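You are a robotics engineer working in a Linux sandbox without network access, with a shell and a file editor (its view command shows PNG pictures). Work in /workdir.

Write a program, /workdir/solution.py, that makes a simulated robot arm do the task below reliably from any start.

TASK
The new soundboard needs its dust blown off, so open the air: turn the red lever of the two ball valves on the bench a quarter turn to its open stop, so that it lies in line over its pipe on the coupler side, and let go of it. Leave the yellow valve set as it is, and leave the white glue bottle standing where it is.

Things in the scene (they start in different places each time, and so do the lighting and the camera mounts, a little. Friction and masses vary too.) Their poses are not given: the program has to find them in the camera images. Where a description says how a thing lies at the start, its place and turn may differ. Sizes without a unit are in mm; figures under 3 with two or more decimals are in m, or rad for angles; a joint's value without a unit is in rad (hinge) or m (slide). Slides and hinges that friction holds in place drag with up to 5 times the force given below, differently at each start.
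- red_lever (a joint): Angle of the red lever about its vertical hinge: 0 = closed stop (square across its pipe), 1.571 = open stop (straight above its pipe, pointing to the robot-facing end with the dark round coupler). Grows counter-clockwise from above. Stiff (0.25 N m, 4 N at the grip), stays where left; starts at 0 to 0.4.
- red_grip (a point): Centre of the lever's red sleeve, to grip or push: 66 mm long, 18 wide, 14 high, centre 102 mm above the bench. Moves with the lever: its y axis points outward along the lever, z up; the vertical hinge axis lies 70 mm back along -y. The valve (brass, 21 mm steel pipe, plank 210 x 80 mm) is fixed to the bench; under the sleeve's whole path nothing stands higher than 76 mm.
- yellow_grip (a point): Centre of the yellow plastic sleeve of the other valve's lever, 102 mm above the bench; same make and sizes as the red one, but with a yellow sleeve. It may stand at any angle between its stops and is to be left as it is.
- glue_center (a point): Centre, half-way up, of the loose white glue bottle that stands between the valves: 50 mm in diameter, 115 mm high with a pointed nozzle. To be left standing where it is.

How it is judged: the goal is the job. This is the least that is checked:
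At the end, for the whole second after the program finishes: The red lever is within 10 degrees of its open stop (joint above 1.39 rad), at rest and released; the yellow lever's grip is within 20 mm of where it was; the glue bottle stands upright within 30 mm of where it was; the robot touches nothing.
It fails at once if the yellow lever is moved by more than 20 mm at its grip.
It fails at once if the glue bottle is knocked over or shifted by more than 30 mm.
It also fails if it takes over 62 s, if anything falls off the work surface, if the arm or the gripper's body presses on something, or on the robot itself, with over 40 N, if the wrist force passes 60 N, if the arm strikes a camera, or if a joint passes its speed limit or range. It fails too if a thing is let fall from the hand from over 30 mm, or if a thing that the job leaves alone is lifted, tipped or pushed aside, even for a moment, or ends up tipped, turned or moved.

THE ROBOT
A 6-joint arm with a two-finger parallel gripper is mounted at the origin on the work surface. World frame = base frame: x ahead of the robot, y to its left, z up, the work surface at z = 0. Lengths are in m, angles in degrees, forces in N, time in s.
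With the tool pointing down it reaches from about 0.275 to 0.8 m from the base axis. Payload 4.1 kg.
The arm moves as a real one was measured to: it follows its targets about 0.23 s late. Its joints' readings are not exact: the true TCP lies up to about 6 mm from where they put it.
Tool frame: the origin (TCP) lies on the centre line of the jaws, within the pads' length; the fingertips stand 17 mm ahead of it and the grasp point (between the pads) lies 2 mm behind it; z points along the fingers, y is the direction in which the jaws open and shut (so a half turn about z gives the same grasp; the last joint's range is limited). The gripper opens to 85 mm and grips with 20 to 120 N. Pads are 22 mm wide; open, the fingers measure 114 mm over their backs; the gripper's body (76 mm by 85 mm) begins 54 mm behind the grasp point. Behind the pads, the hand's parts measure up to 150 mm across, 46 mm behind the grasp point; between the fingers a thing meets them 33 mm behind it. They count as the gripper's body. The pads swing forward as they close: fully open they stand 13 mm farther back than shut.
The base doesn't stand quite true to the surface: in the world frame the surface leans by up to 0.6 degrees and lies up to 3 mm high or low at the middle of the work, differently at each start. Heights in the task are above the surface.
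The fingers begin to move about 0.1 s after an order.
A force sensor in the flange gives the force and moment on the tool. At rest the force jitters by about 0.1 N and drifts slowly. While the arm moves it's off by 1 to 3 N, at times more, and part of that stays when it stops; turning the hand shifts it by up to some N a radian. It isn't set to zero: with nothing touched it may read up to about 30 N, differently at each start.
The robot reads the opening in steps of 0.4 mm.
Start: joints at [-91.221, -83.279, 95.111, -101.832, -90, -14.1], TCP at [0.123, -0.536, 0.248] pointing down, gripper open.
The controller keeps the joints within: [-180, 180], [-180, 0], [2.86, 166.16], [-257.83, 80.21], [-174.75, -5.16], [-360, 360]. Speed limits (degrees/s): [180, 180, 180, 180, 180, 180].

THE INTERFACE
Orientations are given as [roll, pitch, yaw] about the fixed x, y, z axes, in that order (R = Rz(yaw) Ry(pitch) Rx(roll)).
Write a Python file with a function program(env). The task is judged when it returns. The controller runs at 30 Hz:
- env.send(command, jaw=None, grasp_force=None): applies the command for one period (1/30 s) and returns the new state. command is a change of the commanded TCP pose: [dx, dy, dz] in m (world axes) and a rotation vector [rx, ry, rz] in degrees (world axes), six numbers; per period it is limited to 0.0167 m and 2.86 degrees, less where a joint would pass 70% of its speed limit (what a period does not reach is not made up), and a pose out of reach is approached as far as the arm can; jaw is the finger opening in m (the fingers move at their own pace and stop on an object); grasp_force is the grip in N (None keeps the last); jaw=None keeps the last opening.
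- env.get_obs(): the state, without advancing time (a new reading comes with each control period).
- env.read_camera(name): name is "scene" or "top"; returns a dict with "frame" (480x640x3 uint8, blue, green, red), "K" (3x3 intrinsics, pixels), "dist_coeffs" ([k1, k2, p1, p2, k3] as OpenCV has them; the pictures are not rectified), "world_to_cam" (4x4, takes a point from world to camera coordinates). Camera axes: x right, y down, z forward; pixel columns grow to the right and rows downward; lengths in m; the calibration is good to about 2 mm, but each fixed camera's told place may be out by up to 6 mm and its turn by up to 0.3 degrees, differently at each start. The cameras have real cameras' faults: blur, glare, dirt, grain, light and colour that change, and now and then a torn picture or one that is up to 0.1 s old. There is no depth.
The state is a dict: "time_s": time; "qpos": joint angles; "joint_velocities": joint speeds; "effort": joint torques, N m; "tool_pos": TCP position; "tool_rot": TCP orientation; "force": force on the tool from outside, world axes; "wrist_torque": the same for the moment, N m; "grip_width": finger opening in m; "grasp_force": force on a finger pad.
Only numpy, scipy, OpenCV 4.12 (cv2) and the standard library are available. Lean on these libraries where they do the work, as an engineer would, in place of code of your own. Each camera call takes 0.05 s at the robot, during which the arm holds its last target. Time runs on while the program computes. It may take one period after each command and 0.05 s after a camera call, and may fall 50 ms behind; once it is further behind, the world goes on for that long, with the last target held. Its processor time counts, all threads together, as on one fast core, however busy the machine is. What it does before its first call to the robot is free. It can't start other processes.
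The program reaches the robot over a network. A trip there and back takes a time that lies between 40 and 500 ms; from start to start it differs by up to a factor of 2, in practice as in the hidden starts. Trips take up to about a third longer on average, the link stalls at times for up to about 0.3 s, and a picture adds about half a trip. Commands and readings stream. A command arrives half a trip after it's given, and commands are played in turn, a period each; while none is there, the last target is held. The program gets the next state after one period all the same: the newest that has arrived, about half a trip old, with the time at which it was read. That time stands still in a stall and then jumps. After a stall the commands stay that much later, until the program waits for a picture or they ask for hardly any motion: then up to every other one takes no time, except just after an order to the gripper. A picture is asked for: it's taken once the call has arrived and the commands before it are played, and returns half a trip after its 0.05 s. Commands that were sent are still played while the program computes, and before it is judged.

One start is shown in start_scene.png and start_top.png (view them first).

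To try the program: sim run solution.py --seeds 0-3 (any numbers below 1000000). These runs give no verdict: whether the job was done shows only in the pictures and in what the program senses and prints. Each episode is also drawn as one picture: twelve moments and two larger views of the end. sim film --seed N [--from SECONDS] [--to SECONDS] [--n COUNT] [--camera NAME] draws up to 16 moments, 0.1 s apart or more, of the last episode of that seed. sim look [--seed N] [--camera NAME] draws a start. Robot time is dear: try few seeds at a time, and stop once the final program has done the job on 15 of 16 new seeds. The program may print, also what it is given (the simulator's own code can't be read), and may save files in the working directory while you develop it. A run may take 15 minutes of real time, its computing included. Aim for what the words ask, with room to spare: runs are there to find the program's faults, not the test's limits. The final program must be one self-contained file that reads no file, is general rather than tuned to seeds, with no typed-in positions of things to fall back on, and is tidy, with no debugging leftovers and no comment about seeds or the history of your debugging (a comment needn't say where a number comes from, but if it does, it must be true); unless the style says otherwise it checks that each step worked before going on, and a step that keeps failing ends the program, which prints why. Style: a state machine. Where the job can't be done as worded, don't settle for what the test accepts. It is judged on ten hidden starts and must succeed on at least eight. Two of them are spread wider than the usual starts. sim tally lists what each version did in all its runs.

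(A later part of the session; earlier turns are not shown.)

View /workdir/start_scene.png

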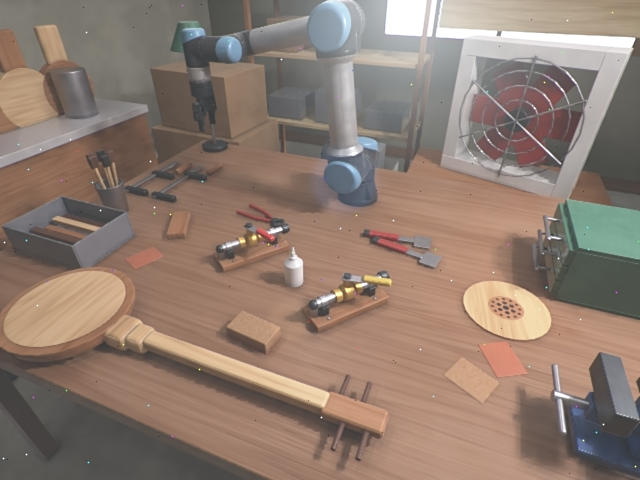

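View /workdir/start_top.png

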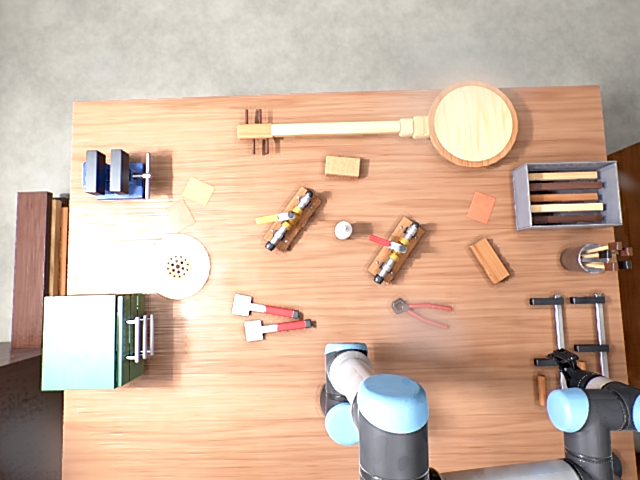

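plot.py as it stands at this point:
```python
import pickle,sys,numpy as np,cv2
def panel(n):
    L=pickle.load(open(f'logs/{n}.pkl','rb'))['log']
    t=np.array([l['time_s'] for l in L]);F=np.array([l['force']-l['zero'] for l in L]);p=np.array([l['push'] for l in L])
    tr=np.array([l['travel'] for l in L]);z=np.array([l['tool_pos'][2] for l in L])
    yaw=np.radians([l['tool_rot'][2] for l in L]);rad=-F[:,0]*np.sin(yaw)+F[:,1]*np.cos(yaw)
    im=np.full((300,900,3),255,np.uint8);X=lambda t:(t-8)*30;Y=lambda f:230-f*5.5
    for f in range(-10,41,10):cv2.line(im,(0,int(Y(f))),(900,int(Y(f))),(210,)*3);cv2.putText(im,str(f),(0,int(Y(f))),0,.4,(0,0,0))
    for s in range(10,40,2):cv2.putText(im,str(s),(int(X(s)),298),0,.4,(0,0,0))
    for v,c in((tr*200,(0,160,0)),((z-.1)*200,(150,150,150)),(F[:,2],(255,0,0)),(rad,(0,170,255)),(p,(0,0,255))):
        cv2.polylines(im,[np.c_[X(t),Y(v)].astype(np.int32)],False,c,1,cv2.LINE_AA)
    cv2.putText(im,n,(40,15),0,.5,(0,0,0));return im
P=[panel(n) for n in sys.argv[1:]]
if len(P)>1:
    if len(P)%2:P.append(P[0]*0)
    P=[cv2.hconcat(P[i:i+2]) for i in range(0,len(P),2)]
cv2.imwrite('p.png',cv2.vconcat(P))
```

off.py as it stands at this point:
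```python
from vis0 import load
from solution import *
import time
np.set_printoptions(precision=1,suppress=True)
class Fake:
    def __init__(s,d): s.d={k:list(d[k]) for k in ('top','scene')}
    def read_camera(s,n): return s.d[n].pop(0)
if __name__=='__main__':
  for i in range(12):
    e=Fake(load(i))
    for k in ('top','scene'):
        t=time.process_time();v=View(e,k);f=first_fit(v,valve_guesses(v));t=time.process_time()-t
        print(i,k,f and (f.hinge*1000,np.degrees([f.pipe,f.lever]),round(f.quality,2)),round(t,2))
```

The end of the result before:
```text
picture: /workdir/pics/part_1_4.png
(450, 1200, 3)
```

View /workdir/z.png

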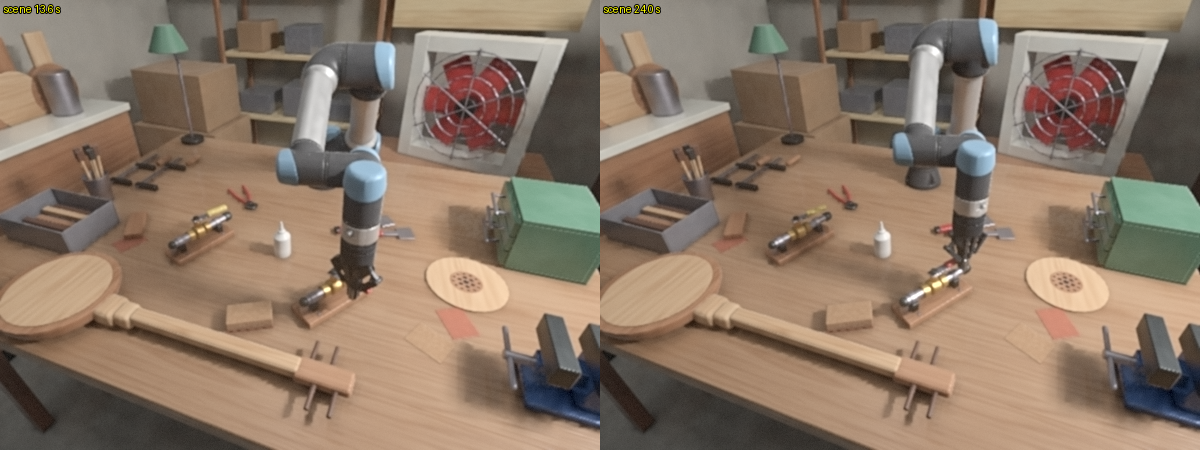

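```bash
cd /workdir; python3 -c "
import cv2;a=cv2.imread('z.png')
cv2.imwrite('z2.png',cv2.resize(cv2.hconcat([a[220:330,300:410],a[200:310,895:1005]]),None,fx=7,fy=7,interpolation=cv2.INTER_CUBIC))"
cat solution.py wrap.py > dev.py; rm logs/*; sim run dev.py --seeds 129,110,116,178 2>&1 | grep -v -e PLAN -e APPROACH;  python3 plot.py $(ls -tr logs|cut -c1-8)
```

View /workdir/z2.png

View /workdir/p.png

```text
seed 129: ran (36.47 s, 0.39 s of it while the program computed)
  peaks (forces smoothed over 0.04 s; joint_speed as a share of its limit): {'wrist_N': 19.85, 'joint_speed': 0.25}
  printed:
      0.0 s  LOOK
             lever 82.0 deg short of open, seen by top and scene
      8.5 s  LOWER
     11.3 s  SWEEP
     15.5 s  SEAT
             stop felt with 12 N, +3 mm from where it was seen
     24.9 s  RELEASE
     26.0 s  RETREAT
     31.4 s  LOOK
             lever -1.0 deg short of open, seen by top and scene
    Done: the red valve is open.
    log fc417464
seed 110: ran (38.02 s, 0.46 s of it while the program computed)
  peaks (forces smoothed over 0.04 s; joint_speed as a share of its limit): {'wrist_N': 18.63, 'joint_speed': 0.26}
  printed:
      0.0 s  LOOK
             lever 79.8 deg short of open, seen by top and scene
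      7.7 s  LOWER
     10.5 s  SWEEP
     15.6 s  SEAT
             stop felt with 12 N, +7 mm from where it was seen
     26.9 s  RELEASE
     28.0 s  RETREAT
     33.3 s  LOOK
             lever -1.3 deg short of open, seen by top and scene
    Done: the red valve is open.
    log 67c54bd4
seed 116: ran (40.28 s, 0.83 s of it while the program computed)
  peaks (forces smoothed over 0.04 s; joint_speed as a share of its limit): {'wrist_N': 24.29, 'joint_speed': 0.25}
  printed:
      0.0 s  LOOK
             lever 76.7 deg short of open, seen by scene
     10.3 s  LOWER
     13.1 s  SWEEP
     18.4 s  SEAT
             stop felt with 13 N, +4 mm from where it was seen
     29.0 s  RELEASE
     30.1 s  RETREAT
     35.4 s  LOOK
             lever 0.3 deg short of open, seen by scene
    Done: the red valve is open.
    log d57132c1
seed 178: ran (39.55 s, 0.43 s of it while the program computed)
  peaks (forces smoothed over 0.04 s; joint_speed as a share of its limit): {'wrist_N': 28.14, 'joint_speed': 0.3}
  printed:
      0.0 s  LOOK
             lever 83.9 deg short of open, seen by top and scene
      8.1 s  LOWER
     11.0 s  SWEEP
     16.2 s  SEAT
             stop felt with 15 N, +6 mm from where it was seen
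     27.2 s  RELEASE
     28.4 s  RETREAT
     34.3 s  LOOK
             lever 0.6 deg short of open, seen by top and scene
    Done: the red valve is open.
    log 13797019
seed 110 drawn, picture: /workdir/pics/film_21_110.png
seed 116 drawn, picture: /workdir/pics/film_21_116.png
seed 129 drawn, picture: /workdir/pics/film_21_129.png
seed 178 drawn, picture: /workdir/pics/film_21_178.png
4 run
```

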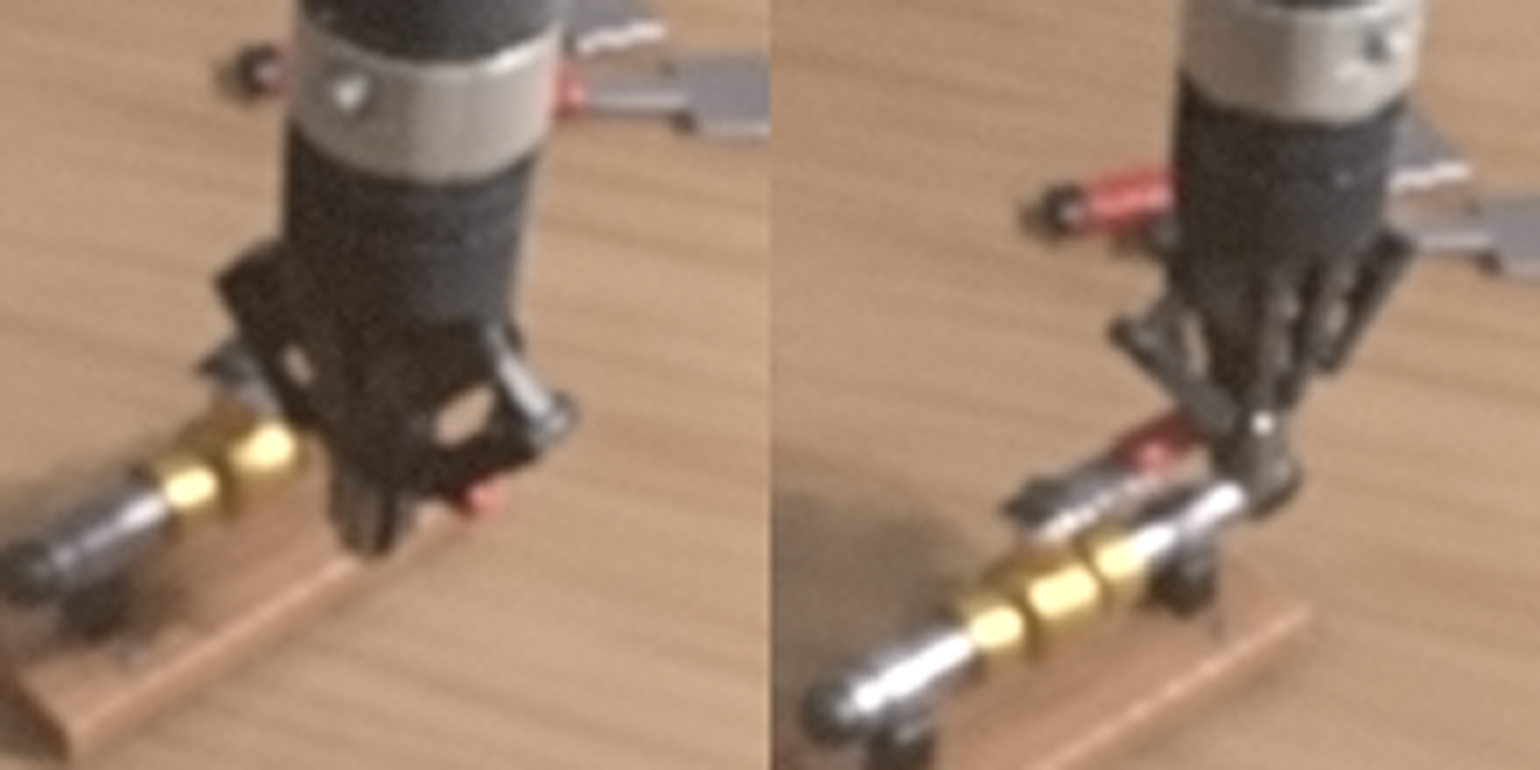

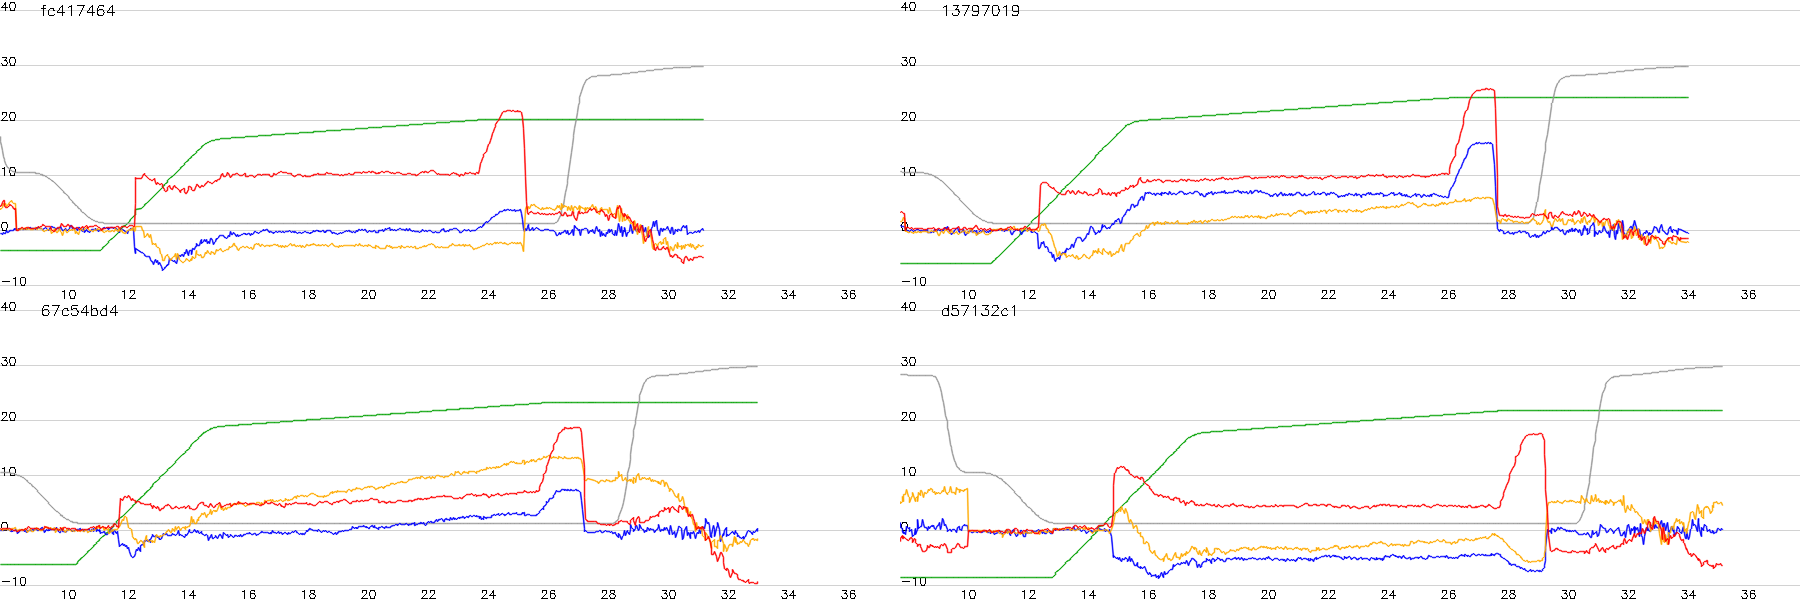

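```bash
cd /workdir; python3 -c "
import pickle,glob,numpy as np,cv2
R=[]
for f in sorted(glob.glob('logs/*')):
  S=pickle.load(open(f,'rb'))['shots'];r=[]
  for k,sl in ((0,np.s_[150:340,180:480]),(3,np.s_[170:360,160:460])):
    a,b=[np.median([c['frame'] for n,c in S[j+k:j+k+3]],0)[sl] for j in (0,6)]
    r+=[b.astype(np.uint8),np.clip(128+2*(b*a.mean()/b.mean()-a),0,255).astype(np.uint8)]
  R.append(cv2.hconcat(r))
cv2.imwrite('z.png',cv2.resize(cv2.vconcat(R),None,fx=1.5,fy=1.5))"; sed -n '1,60p;235,600p' solution.py; awk 'length>105' solution.py
```

View /workdir/z.png

```text
"""Open the red ball valve: find it in the cameras, push its lever round to the open stop, let go.

The shut fingers push the side of the sleeve instead of gripping it, so an error in the hinge's
place only makes them slide along the lever. The stop is felt with the force sensor.
Angles are in radians unless a name says otherwise.
"""
import itertools
from collections import deque
from dataclasses import dataclass, replace
from enum import Enum, auto

import cv2
import numpy as np
from scipy.optimize import least_squares
from scipy.signal import fftconvolve
from scipy.spatial.transform import Rotation

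cv2.setNumThreads(1)

QUARTER = np.pi / 2
PERIOD = 1 / 30

# Sizes of the things and of the hand.
SLEEVE_Z = 0.102
SLEEVE_SPAN = (0.037, 0.103)    # distance from the hinge
SLEEVE_HALF_WIDTH = 0.009
PIPE_Z = 0.054
TIP_AHEAD = 0.017               # fingertips ahead of the TCP
PAD_HALF_WIDTH = 0.011

# Pushing.
PUSH_Z = 0.089 + TIP_AHEAD      # fingertips below the sleeve, above all that stands under its path
HOVER_Z = 0.135 + TIP_AHEAD     # fingertips above the lever and the bottle
TRAVEL_Z = 0.24
PUSH_RADII = (0.078, 0.068)     # best first; the other keeps farther from a near bottle
SPARE_GAPS = (0.016, 0.004)     # room beside the sleeve at the entry, beyond the position error
BOTTLE_ROOM = (0.036, 0.065)    # least and ample distance from the hand's axis to the bottle's
POSITION_ERROR = (0.015, 0.014)         # allowed for in x and y, cameras and arm together
SCENE_ONLY_ERROR = (0.028, 0.015)
OVERTRAVEL = 0.008              # beyond the position error, before giving up on the stop
SWEEP_SPEED = 0.028
CREEP_SPEED = 0.002             # the stop is stiff and its force is reported late
STOP_HINT = 3.0                 # N above the lever's drag at which the hand halts
STOP_PROOF = 6.0                # N above the drag that must remain after the halt
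MAX_FORCE = 45.0
LANDING_FORCE = 8.0
OPEN_TOLERANCE = np.radians(6)

MAX_LOOKS = 3
MAX_ATTEMPTS = 3
LAST_START_S = 24.0             # a later attempt might not end in time
LAST_LOOK_S = 52.0


def unit(angle):
    return np.array([np.cos(angle), np.sin(angle)])


def wrap(angle, period=2 * np.pi):
    return (angle + period / 2) % period - period / 2
def first_fit(view, guesses):
    return next(filter(None, (fit_valve(view, guess) for guess in guesses)), None)


def fuse(fits):
    """Join the cameras' fits. The scene camera looks at a slant and judges x poorly."""
    if len(fits) == 1:
        return next(iter(fits.values()))
    top, scene = fits["top"], fits["scene"]
    if np.linalg.norm(top.hinge - scene.hinge) > 0.045:
        return max(top, scene, key=lambda valve: valve.quality)
    return Valve(top.hinge + (0.2, 0.45) * (scene.hinge - top.hinge),
                 top.pipe + 0.3 * (scene.pipe - top.pipe),
                 top.lever + 0.3 * (scene.lever - top.lever), max(top.quality, scene.quality))


def bottle_near(views, fits):
    """Offset from the hinge of a white upright body near the valve, or None if none shows."""
    ticks = np.arange(-0.19, 0.19, CELL)
    offsets = np.dstack(np.meshgrid(ticks, ticks, indexing="ij"))
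    scores = []
    for name, valve in fits.items():
        def whiteness(side, z):
            features = views[name].sample(valve.hinge + offsets + (0.0, side), z)
            return cv2.GaussianBlur(features[..., [GREYNESS, LIGHT]], (0, 0), 1.0)

        body = np.min([whiteness(side, z) for side in (-0.012, 0.012) for z in (0.015, 0.04, 0.065)], 0)
        beside = np.max([whiteness(side, 0.04) for side in (-0.04, 0.04)], 0)
        off_plank = ((np.abs(offsets @ unit(valve.pipe)) > 0.135)
                     | (np.abs(offsets @ unit(valve.pipe + QUARTER)) > 0.06))
        contrast = np.maximum((body - beside).sum(2), 0) * off_plank
        scores.append(cv2.GaussianBlur(contrast, (0, 0), 2.0))
    score = np.prod(scores, 0) ** (1 / len(scores))
    return offsets[np.unravel_index(score.argmax(), score.shape)] if score.max() > 0.035 else None


# ---------------------------------------------------------------------------------- motion

class Arm:
    """Streams poses (x, y, z, yaw) of the downward-pointing hand and keeps the latest forces."""

    def __init__(self, env):
        self.env = env
        self.state = env.get_obs()
        self.target = np.append(self.state["tool_pos"], np.radians(self.state["tool_rot"][2]))
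        self.forces = deque([self.state["force"]], maxlen=2)
        self.zero = np.array(self.state["force"], float)
        self.fresh = True   # False while the link stalls

    @property
    def time(self):
        return self.env.get_obs()["time_s"]

    @property
    def force(self):
        return np.mean(self.forces, axis=0) - self.zero

    def step(self, pose, jaw=None):
        change = pose - self.target
        read_at = self.state["time_s"]
        self.state = self.env.send([*change[:3], 0.0, 0.0, np.degrees(change[3])], jaw=jaw)
        self.fresh = self.state["time_s"] > read_at
        self.target = np.array(pose, float)
        self.forces.append(self.state["force"])

    def follow(self, path, seconds, stop=lambda: False):
        """Run smoothly along path(0..1). False if stop() cut it short."""
        count = max(int(np.ceil(seconds / PERIOD)), 1)
        for share in (1 - np.cos(np.pi * np.arange(1, count + 1) / count)) / 2:
            self.step(path(share))
            if stop():
                return False
        return True

    def move(self, goal, speed, stop=lambda: False):
        start = self.target
        seconds = max(np.linalg.norm((goal - start)[:3]) / speed, 0.4)
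        return self.follow(lambda s: start + s * (goal - start), seconds, stop)

    def move_to_height(self, z, speed, stop=lambda: False):
        return self.move(np.array([*self.target[:2], z, self.target[3]]), speed, stop)

    def swing(self, goal):
        """Travel round the base rather than straight past it."""
        start, end = (np.array([np.hypot(*p[:2]), np.arctan2(p[1], p[0]), p[2], p[3]])
                      for p in (self.target, goal))
        change = end - start

        def path(share):
            radius, bearing, z, yaw = start + share * change
            return np.array([*(radius * unit(bearing)), z, yaw])

        length = np.hypot(change[0], max(start[0], end[0]) * change[1])
        self.follow(path, max(length / 0.28, abs(change[3]) / 0.85, 1.0))

    def hold(self, seconds):
        for _ in range(round(seconds / PERIOD)):
            self.step(self.target)

    def settle(self, tolerance=0.002):
        """Wait until the arm reports rest at its target. False if it does not get there."""
        for _ in range(60):
            self.step(self.target)
            if (np.linalg.norm(self.state["tool_pos"] - self.target[:3]) < tolerance
                    and np.abs(self.state["joint_velocities"]).max() < 0.7):
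                return True
        return False

    def tare(self):
        self.zero = np.mean(self.forces, axis=0)


@dataclass
class Arc:
    """The hand's path: straight up to the sleeve, then round the hinge, turning with the lever."""

    valve: Valve
    radius: float
    gap: float              # between fingers and sleeve at the entry
    doubt: float            # how far along the path the stop may be from where it was seen

    def heading(self, travel):
        """The lever's heading after this much travel from the first touch."""
        return self.valve.lever + max(travel, 0.0) / self.radius

    def pose(self, travel, z=PUSH_Z, back=0.0):
        heading = self.heading(travel)
        beside = SLEEVE_HALF_WIDTH + PAD_HALF_WIDTH + max(-travel, 0.0) + back
        xy = self.valve.hinge + self.radius * unit(heading) - beside * unit(heading + QUARTER)
        return np.array([*xy, z, heading - QUARTER])

    @property
    def length(self):
        return self.valve.short_of_open * self.radius

    def clearance(self, point):
        if point is None:
            return np.inf
        travels = np.linspace(-self.gap, self.length + self.doubt, 40)
        return min(np.linalg.norm(self.pose(travel)[:2] - point) for travel in travels)


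# ---------------------------------------------------------------------------------- the job

class State(Enum):
    LOOK = auto()
    PLAN = auto()
    APPROACH = auto()
    LOWER = auto()
    SWEEP = auto()
    SEAT = auto()
    RELEASE = auto()
    RETREAT = auto()
    DONE = auto()
    FAILED = auto()


class OpenValve:
    """Each state is a method that does its step, checks it and returns the next state."""

    def __init__(self, env):
        self.env = env
        self.arm = Arm(env)
        self.home = self.arm.target
        self.fits = {}
        self.valve = self.bottle = self.arc = None
        self.travel = self.extra_gap = 0.0
        self.pushes = deque(maxlen=40)
        self.looks = self.attempts = 0
        self.trouble = ""

    def run(self):
        state = State.LOOK
        while state not in (State.DONE, State.FAILED):
            print(f"{self.arm.time:5.1f} s  {state.name}")
            state = getattr(self, state.name.lower())()
        print("Done: the red valve is open." if state is State.DONE else f"Failed: {self.trouble}.")

    def setback(self, trouble, state):
        self.trouble = trouble
        print(f"         {trouble}")
        return state

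    def look(self):
        self.looks += 1
        views = {name: View(self.env, name) for name in ("top", "scene")}
        fits = {}
        for name, view in views.items():
            known = self.fits.get(name, self.valve)
            fit = first_fit(view, lever_guesses(view, known) if known else valve_guesses(view))
            if fit:
                fits[name] = fit
        if not fits:
            again = self.looks < MAX_LOOKS and self.arm.time < LAST_LOOK_S
            return self.setback("no camera shows the red valve", State.LOOK if again else State.FAILED)
        self.looks = 0
        self.fits, self.valve = fits, fuse(fits)
        short = self.valve.short_of_open
        print(f"         lever {np.degrees(short):.1f} deg short of open, seen by {' and '.join(fits)}")
        if abs(short) < OPEN_TOLERANCE:
            return State.DONE
        offset = bottle_near(views, fits)
        self.bottle = None if offset is None else self.valve.hinge + offset
        return State.PLAN

    def plan(self):
        if self.attempts >= MAX_ATTEMPTS or self.arm.time > LAST_START_S:
            return self.setback("the lever is not open and no attempt is left", State.FAILED)
        self.attempts += 1
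        error = np.array(POSITION_ERROR if "top" in self.fits else SCENE_ONLY_ERROR)
        at_entry, at_stop = (np.linalg.norm(error * unit(heading + QUARTER))
                             for heading in (self.valve.lever, self.valve.pipe))
        arcs = [Arc(self.valve, radius, at_entry + spare + self.extra_gap, at_stop)
                for radius in PUSH_RADII for spare in SPARE_GAPS]
        self.arc = max(arcs, key=lambda arc: min(arc.clearance(self.bottle), BOTTLE_ROOM[1]))
        if self.arc.clearance(self.bottle) < BOTTLE_ROOM[0]:
            return self.setback("the glue bottle stands in the fingers' way", State.FAILED)
        return State.APPROACH

    def approach(self):
        self.travel = -self.arc.gap
        self.arm.step(self.arm.target, jaw=0.0)
        self.arm.swing(self.arc.pose(self.travel, TRAVEL_Z))
        self.arm.move_to_height(HOVER_Z, 0.12)
        if not self.arm.settle() or self.arm.state["grip_width"] > 0.004:
            return self.setback("the hand did not arrive shut beside the lever", State.RETREAT)
        self.arm.tare()
        return State.LOWER

    def lower(self):
        def landed():
            return self.arm.force[2] > LANDING_FORCE

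        if not self.arm.move_to_height(PUSH_Z, 0.02, landed) or not self.arm.settle() or landed():
            self.extra_gap += 0.01
            return self.setback("the fingers came down on something", State.RETREAT)
        self.arm.tare()
        return State.SWEEP

    def push_force(self):
        return -self.arm.force[:2] @ unit(self.arc.heading(self.travel) + QUARTER)

    def overloaded(self):
        return np.linalg.norm(self.arm.force) > MAX_FORCE

    def advance(self, speed):
        self.travel += speed * PERIOD
        self.arm.step(self.arc.pose(self.travel))
        self.pushes.append(self.push_force())

    def sweep(self):
        """Turn the lever briskly as far as the stop cannot yet be."""
        end = self.arc.length - self.arc.doubt
        self.pushes.extend([0.0] * self.pushes.maxlen)
        while self.travel < end:
            self.advance(min(SWEEP_SPEED, CREEP_SPEED + 3.0 * (end - self.travel)))
            if self.overloaded():
                return self.setback("the lever jammed on its way", State.RELEASE)
        return State.SEAT

    def seat(self):
        """Creep on until the push rises above the lever's drag and stays up with the hand halted.

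        The sensor's zero shifts as the hand turns, so the drag is read from the last second's pushes.
        """
        least_drag = -np.inf
        while self.travel < self.arc.length + self.arc.doubt + OVERTRAVEL:
            self.advance(CREEP_SPEED if self.arm.fresh else 0.0)
            drag = max(np.median(list(self.pushes)[:25]), least_drag)
            if self.overloaded():
                return self.setback("the force grew too high near the stop", State.RELEASE)
            if self.push_force() > drag + STOP_HINT:
                self.arm.hold(0.8)
                if self.push_force() > drag + STOP_PROOF:
                    print(f"         stop felt with {self.push_force() - drag:.0f} N, "
                          f"{1000 * (self.travel - self.arc.length):+.0f} mm from where it was seen")
                    return State.RELEASE
                least_drag = max(drag + 1.0, self.push_force())
        return self.setback("no stop was felt", State.RELEASE)

    def release(self):
        pressed = self.push_force()
        self.arm.move(self.arc.pose(self.travel, back=0.015), 0.04)
        if not self.arm.settle() or self.push_force() > pressed - STOP_HINT:
            return self.setback("the force did not drop on backing off", State.RETREAT)
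        return State.RETREAT

    def retreat(self):
        self.arm.move_to_height(TRAVEL_Z, 0.14)
        self.arm.swing(self.home)
        if not self.arm.settle(0.005):
            return self.setback("the arm did not get back to its start", State.FAILED)
        return State.LOOK


def program(env):
    OpenValve(env).run()
```

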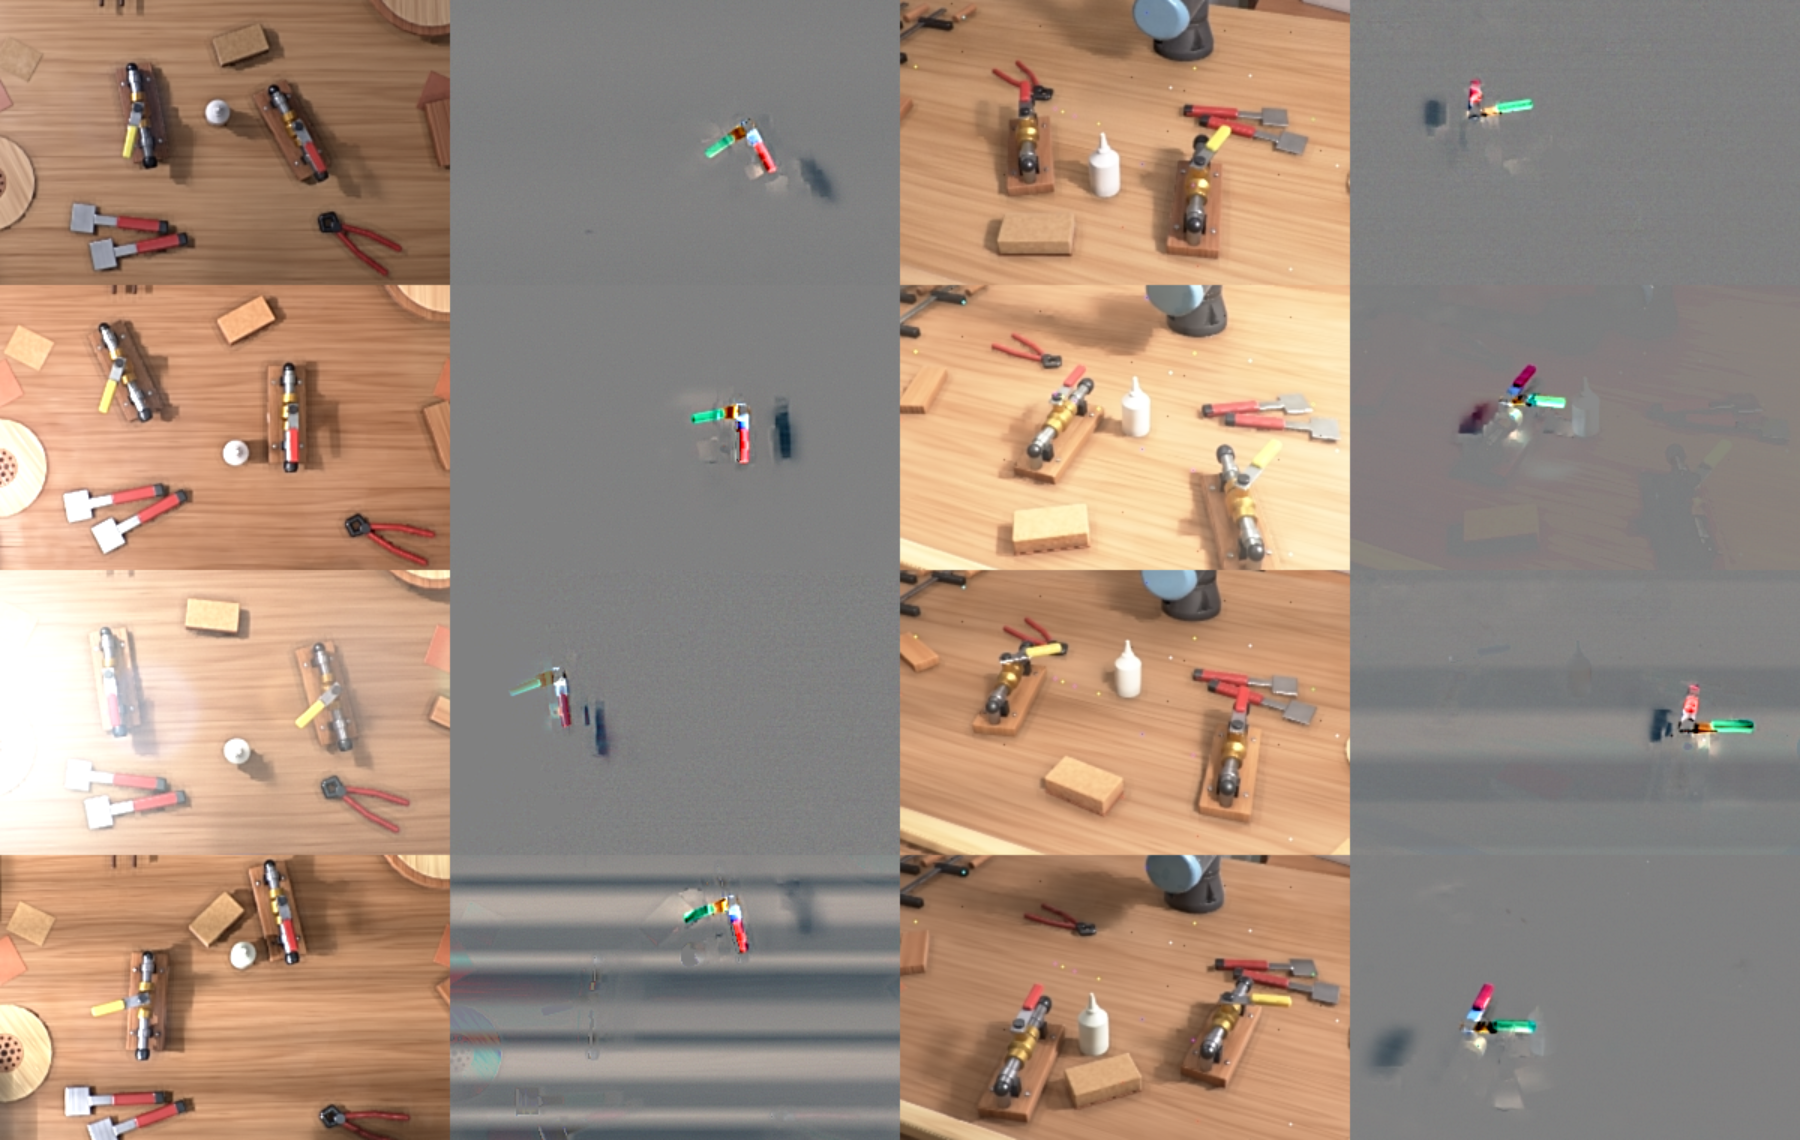

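```bash
cd /workdir; python3 - <<'E'
s=open('solution.py').read()
def rep(a,b):
    global s
    assert s.count(a)==1,a
    s=s.replace(a,b)
rep("from scipy.spatial.transform import Rotation\n","")
rep('''def wrap(angle, period=2 * np.pi):
    return (angle + period / 2) % period - period / 2


''','')
rep("Angles are in radians unless a name says otherwise.","Units are metres, radians, newtons and seconds.")
rep('''    if np.linalg.norm(top.hinge - scene.hinge) > 0.045:
        return max(top, scene, key=lambda valve: valve.quality)
''','')
rep('''(scene.lever - top.lever), max(top.quality, scene.quality))''','''(scene.lever - top.lever))''')
rep('''        self.looks = 0
        self.fits''','''        if len(fits) == 2 and np.linalg.norm(fits["top"].hinge - fits["scene"].hinge) > SAME_VALVE:
            del fits[min(fits, key=lambda name: fits[name].quality)]
        self.looks = 0
        self.fits''')
rep("POSITION_ERROR = (0.015, 0.014)         # allowed for in x and y, cameras and arm together\nSCENE_ONLY_ERROR = (0.028, 0.015)\n","")
rep("OPEN_TOLERANCE = np.radians(6)\n\n",'''
# What is trusted of the cameras.
POSITION_ERROR = (0.015, 0.014)     # allowed for in x and y, cameras and arm together
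SCENE_ONLY_ERROR = (0.028, 0.015)   # the same when the top camera does not show the valve
SAME_VALVE = 0.045                  # fits farther apart than this cannot both be right
OPEN_TOLERANCE = np.radians(6)

# Retries.
''')
rep("PUSH_Z = 0.089 + TIP_AHEAD      # fingertips below the sleeve, above","PUSH_Z = 0.089 + TIP_AHEAD      # fingertips just below the sleeve, above")
open('solution.py','w').write(s)
E
python3 off.py | head -3; md5sum solution.py; sim run solution.py --seeds 2000-2003 2>&1 | grep -v -E ' s  (PLAN|APPROACH|LOWER|SWEEP|SEAT|RELEASE|RETREAT|LOOK)|printed'
```

```text
0 top (array([568.5, 301.8]), array([185.1, 117.2]), np.float64(0.63)) 0.36
0 scene (array([547.2, 297.8]), array([184.9, 118.4]), np.float64(0.73)) 0.41
1 top (array([ 510. , -320.3]), array([197.6, 108.7]), np.float64(0.82)) 0.45
93fe8f0e28255ea5aabb6d96e8b38bf1  solution.py
seed 2000: ran (41.07 s, 0.22 s of it while the program computed)
  peaks (forces smoothed over 0.04 s; joint_speed as a share of its limit): {'wrist_N': 37.97, 'joint_speed': 0.29}
             lever 88.0 deg short of open, seen by top and scene
             stop felt with 17 N, +5 mm from where it was seen
             lever -0.8 deg short of open, seen by top and scene
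    Done: the red valve is open.
seed 2001: ran (40.77 s, 0.39 s of it while the program computed)
  peaks (forces smoothed over 0.04 s; joint_speed as a share of its limit): {'wrist_N': 37.83, 'joint_speed': 0.3}
             lever 75.4 deg short of open, seen by top and scene
             stop felt with 17 N, +9 mm from where it was seen
             lever -2.9 deg short of open, seen by top and scene
    Done: the red valve is open.
seed 2002: ran (32.21 s, 0.23 s of it while the program computed)
  peaks (forces smoothed over 0.04 s; joint_speed as a share of its limit): {'wrist_N': 22.24, 'joint_speed': 0.27}
             lever 82.3 deg short of open, seen by top and scene
             stop felt with 10 N, +1 mm from where it was seen
             lever -0.5 deg short of open, seen by top and scene
    Done: the red valve is open.
seed 2003: ran (39.29 s, 0.24 s of it while the program computed)
  peaks (forces smoothed over 0.04 s; joint_speed as a share of its limit): {'wrist_N': 26.72, 'joint_speed': 0.32}
             lever 73.4 deg short of open, seen by top and scene
             stop felt with 14 N, +7 mm from where it was seen
             lever 0.6 deg short of open, seen by top and scene
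    Done: the red valve is open.
seed 2000 drawn, picture: /workdir/pics/film_25_2000.png
seed 2001 drawn, picture: /workdir/pics/film_25_2001.png
seed 2002 drawn, picture: /workdir/pics/film_25_2002.png
seed 2003 drawn, picture: /workdir/pics/film_25_2003.png
4 run
```

```bash
cd /workdir; for r in 2004-2007 2008-2011 2012-2015; do sim run solution.py --seeds $r > out_$r.txt 2>&1; grep -v -E ' s  (PLAN|APPROACH|LOWER|SWEEP|SEAT|RELEASE|RETREAT|LOOK)|printed|drawn' out_$r.txt; [ $(grep -c 'Done:' out_$r.txt) = 4 ] || break; done
```

```text
seed 2004: ran (39.59 s, 0.13 s of it while the program computed)
  peaks (forces smoothed over 0.04 s; joint_speed as a share of its limit): {'wrist_N': 28.4, 'joint_speed': 0.34}
             lever 78.8 deg short of open, seen by top and scene
             stop felt with 17 N, +6 mm from where it was seen
             lever 0.2 deg short of open, seen by top and scene
    Done: the red valve is open.
seed 2005: ran (39.28 s, 0.27 s of it while the program computed)
  peaks (forces smoothed over 0.04 s; joint_speed as a share of its limit): {'wrist_N': 23.34, 'joint_speed': 0.23}
             lever 81.9 deg short of open, seen by top and scene
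             stop felt with 10 N, +8 mm from where it was seen
             lever 0.8 deg short of open, seen by top and scene
    Done: the red valve is open.
seed 2006: ran (35.76 s, 0.28 s of it while the program computed)
  peaks (forces smoothed over 0.04 s; joint_speed as a share of its limit): {'wrist_N': 27.44, 'joint_speed': 0.24}
             lever 68.3 deg short of open, seen by top and scene
             stop felt with 12 N, -1 mm from where it was seen
             lever -0.9 deg short of open, seen by top and scene
    Done: the red valve is open.
seed 2007: ran (39.38 s, 0.2 s of it while the program computed)
  peaks (forces smoothed over 0.04 s; joint_speed as a share of its limit): {'wrist_N': 28.08, 'joint_speed': 0.28}
             lever 84.7 deg short of open, seen by top and scene
             stop felt with 11 N, +6 mm from where it was seen
             lever -0.5 deg short of open, seen by top and scene
    Done: the red valve is open.
4 run
seed 2008: ran (37.36 s, 0.23 s of it while the program computed)
  peaks (forces smoothed over 0.04 s; joint_speed as a share of its limit): {'wrist_N': 22.12, 'joint_speed': 0.26}
             lever 76.9 deg short of open, seen by top and scene
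             stop felt with 13 N, +4 mm from where it was seen
             lever -0.9 deg short of open, seen by top and scene
    Done: the red valve is open.
seed 2009: ran (43.03 s, 0.31 s of it while the program computed)
  peaks (forces smoothed over 0.04 s; joint_speed as a share of its limit): {'wrist_N': 25.89, 'joint_speed': 0.25}
             lever 86.2 deg short of open, seen by top and scene
             stop felt with 14 N, +7 mm from where it was seen
             lever -2.4 deg short of open, seen by top and scene
    Done: the red valve is open.
seed 2010: ran (38.5 s, 0.15 s of it while the program computed)
  peaks (forces smoothed over 0.04 s; joint_speed as a share of its limit): {'wrist_N': 33.38, 'joint_speed': 0.25}
             lever 83.1 deg short of open, seen by top and scene
             stop felt with 16 N, +2 mm from where it was seen
             lever -2.4 deg short of open, seen by top and scene
    Done: the red valve is open.
seed 2011: ran (37.58 s, 0.28 s of it while the program computed)
  peaks (forces smoothed over 0.04 s; joint_speed as a share of its limit): {'wrist_N': 32.57, 'joint_speed': 0.29}
             lever 79.4 deg short of open, seen by top and scene
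             stop felt with 12 N, +7 mm from where it was seen
             lever 0.1 deg short of open, seen by top and scene
    Done: the red valve is open.
4 run
seed 2012: ran (34.81 s, 0.27 s of it while the program computed)
  peaks (forces smoothed over 0.04 s; joint_speed as a share of its limit): {'wrist_N': 31.68, 'joint_speed': 0.25}
             lever 74.6 deg short of open, seen by top and scene
             stop felt with 14 N, +2 mm from where it was seen
             lever -2.0 deg short of open, seen by top and scene
    Done: the red valve is open.
seed 2013: ran (37.0 s, 0.23 s of it while the program computed)
  peaks (forces smoothed over 0.04 s; joint_speed as a share of its limit): {'wrist_N': 32.54, 'joint_speed': 0.3}
             lever 80.0 deg short of open, seen by top and scene
             stop felt with 15 N, +0 mm from where it was seen
             lever 0.3 deg short of open, seen by top and scene
    Done: the red valve is open.
seed 2014: ran (34.43 s, 0.33 s of it while the program computed)
  peaks (forces smoothed over 0.04 s; joint_speed as a share of its limit): {'wrist_N': 27.98, 'joint_speed': 0.23}
             lever 67.1 deg short of open, seen by top and scene
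             stop felt with 10 N, -0 mm from where it was seen
             lever 0.1 deg short of open, seen by scene
    Done: the red valve is open.
seed 2015: ran (36.3 s, 0.36 s of it while the program computed)
  peaks (forces smoothed over 0.04 s; joint_speed as a share of its limit): {'wrist_N': 36.72, 'joint_speed': 0.31}
             lever 67.7 deg short of open, seen by top and scene
             stop felt with 16 N, +1 mm from where it was seen
             lever 0.5 deg short of open, seen by top and scene
    Done: the red valve is open.
4 run
```

```bash
cd /workdir; python3 -c "
import cv2,glob,numpy as np
R=[]
for s in range(2000,2016):
  a=cv2.imread(glob.glob(f'pics/film_*_{s}.png')[0])
  top=a[675+130:675+320,160:460].copy();cv2.putText(top,str(s),(2,14),0,.5,(255,0,0))
  f=a[0:225,0:300].astype(float);l=a[450:675,900:1200].astype(float)
  d=np.clip(128+2*(l-f),0,255).astype(np.uint8)[80:175,75:225]
  R.append(cv2.hconcat([top,cv2.resize(d,(300,190))]))
R+=[R[0]*0]*2
cv2.imwrite('z.png',cv2.vconcat([cv2.hconcat(R[i:i+3]) for i in range(0,18,3)]))"; sim tally; md5sum solution.py
```

View /workdir/z.png

```text
version 1, cap.py: 12 runs, on seeds 0-11; peak wrist force 0 N, highest fall 0 mm, largest shift of a thing to be left alone 0 mm
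version 2, dev.py: 1 runs, on seeds 3; peak wrist force 36 N, highest fall 0 mm, largest shift of a thing to be left alone 0 mm
version 3, dev.py: 4 runs, on seeds 0,4,7,11; peak wrist force 35 N, highest fall 0 mm, largest shift of a thing to be left alone 0 mm
version 4, dev.py: 4 runs, on seeds 110,116,129,178; peak wrist force 28 N, highest fall 0 mm, largest shift of a thing to be left alone 0 mm
version 5, solution.py as it stands: 16 runs, on seeds 2000-2015; peak wrist force 38 N, highest fall 0 mm, largest shift of a thing to be left alone 0 mm
93fe8f0e28255ea5aabb6d96e8b38bf1  solution.py
```

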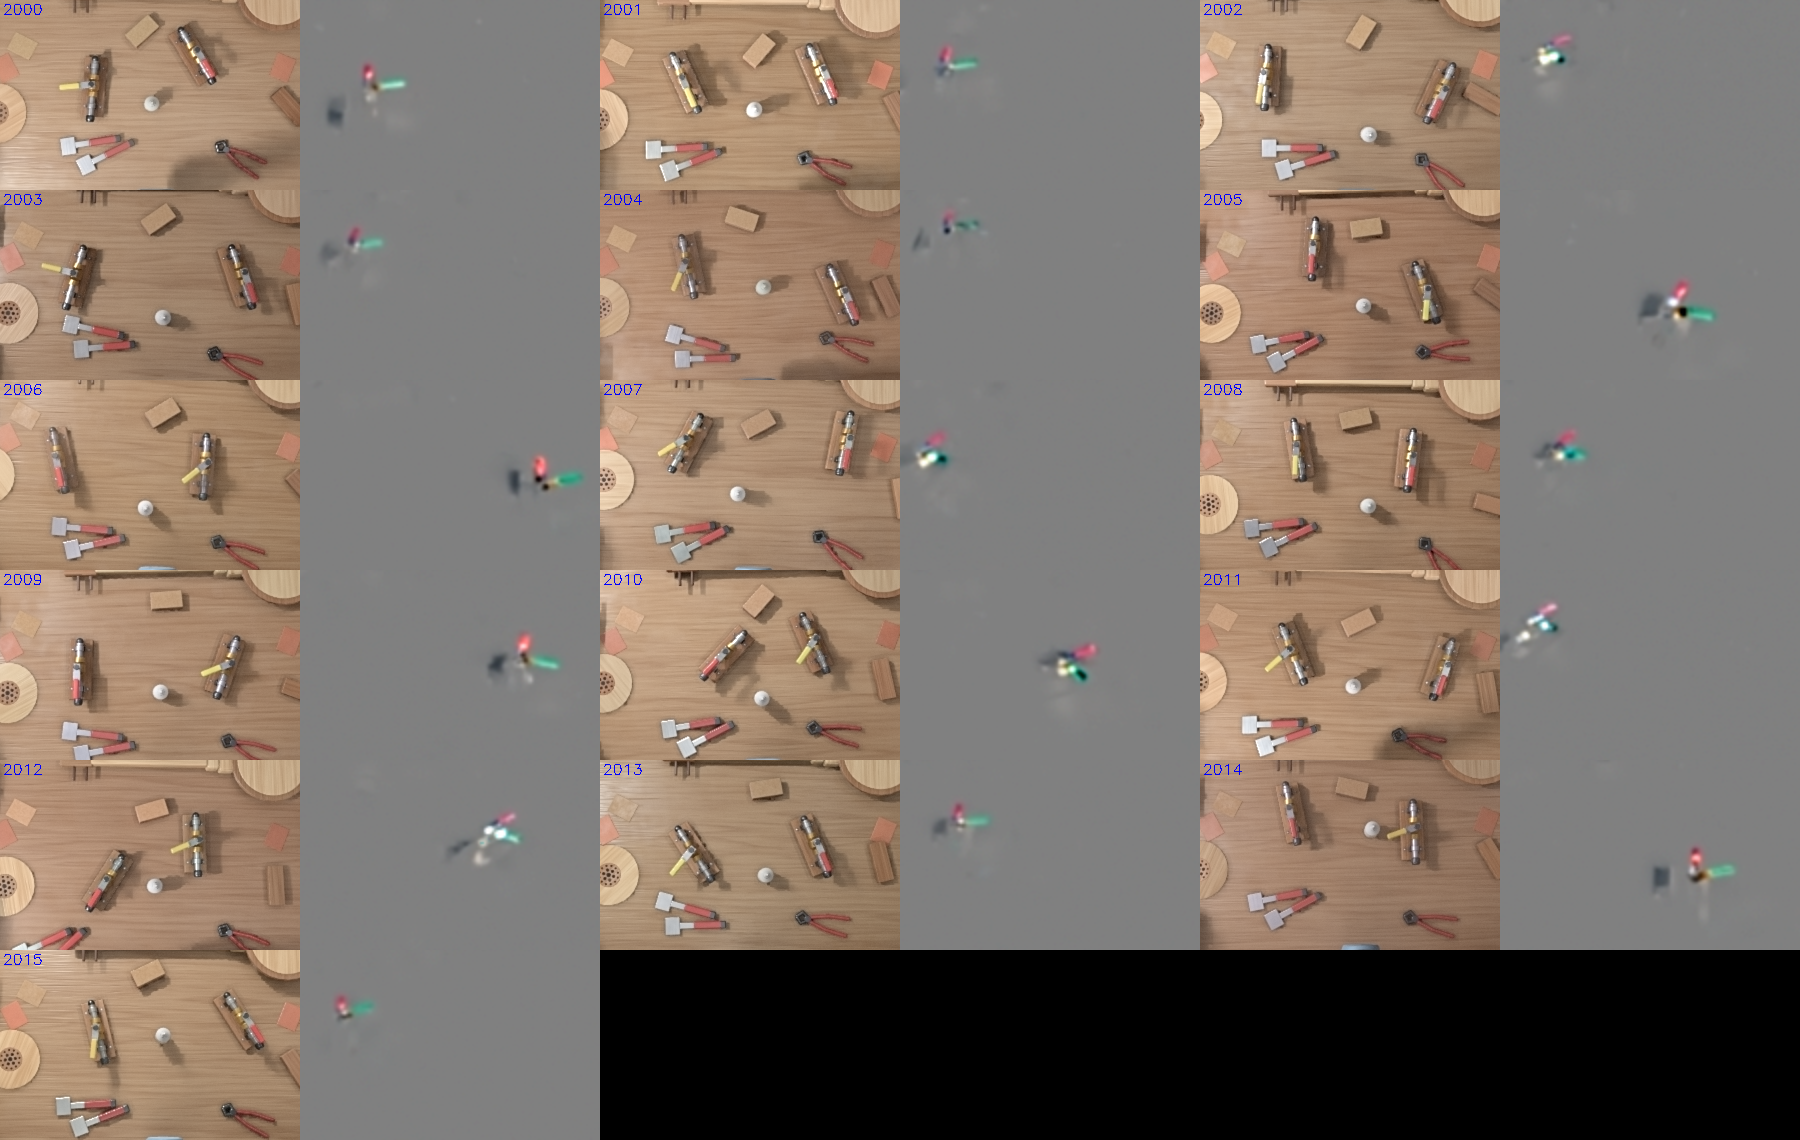

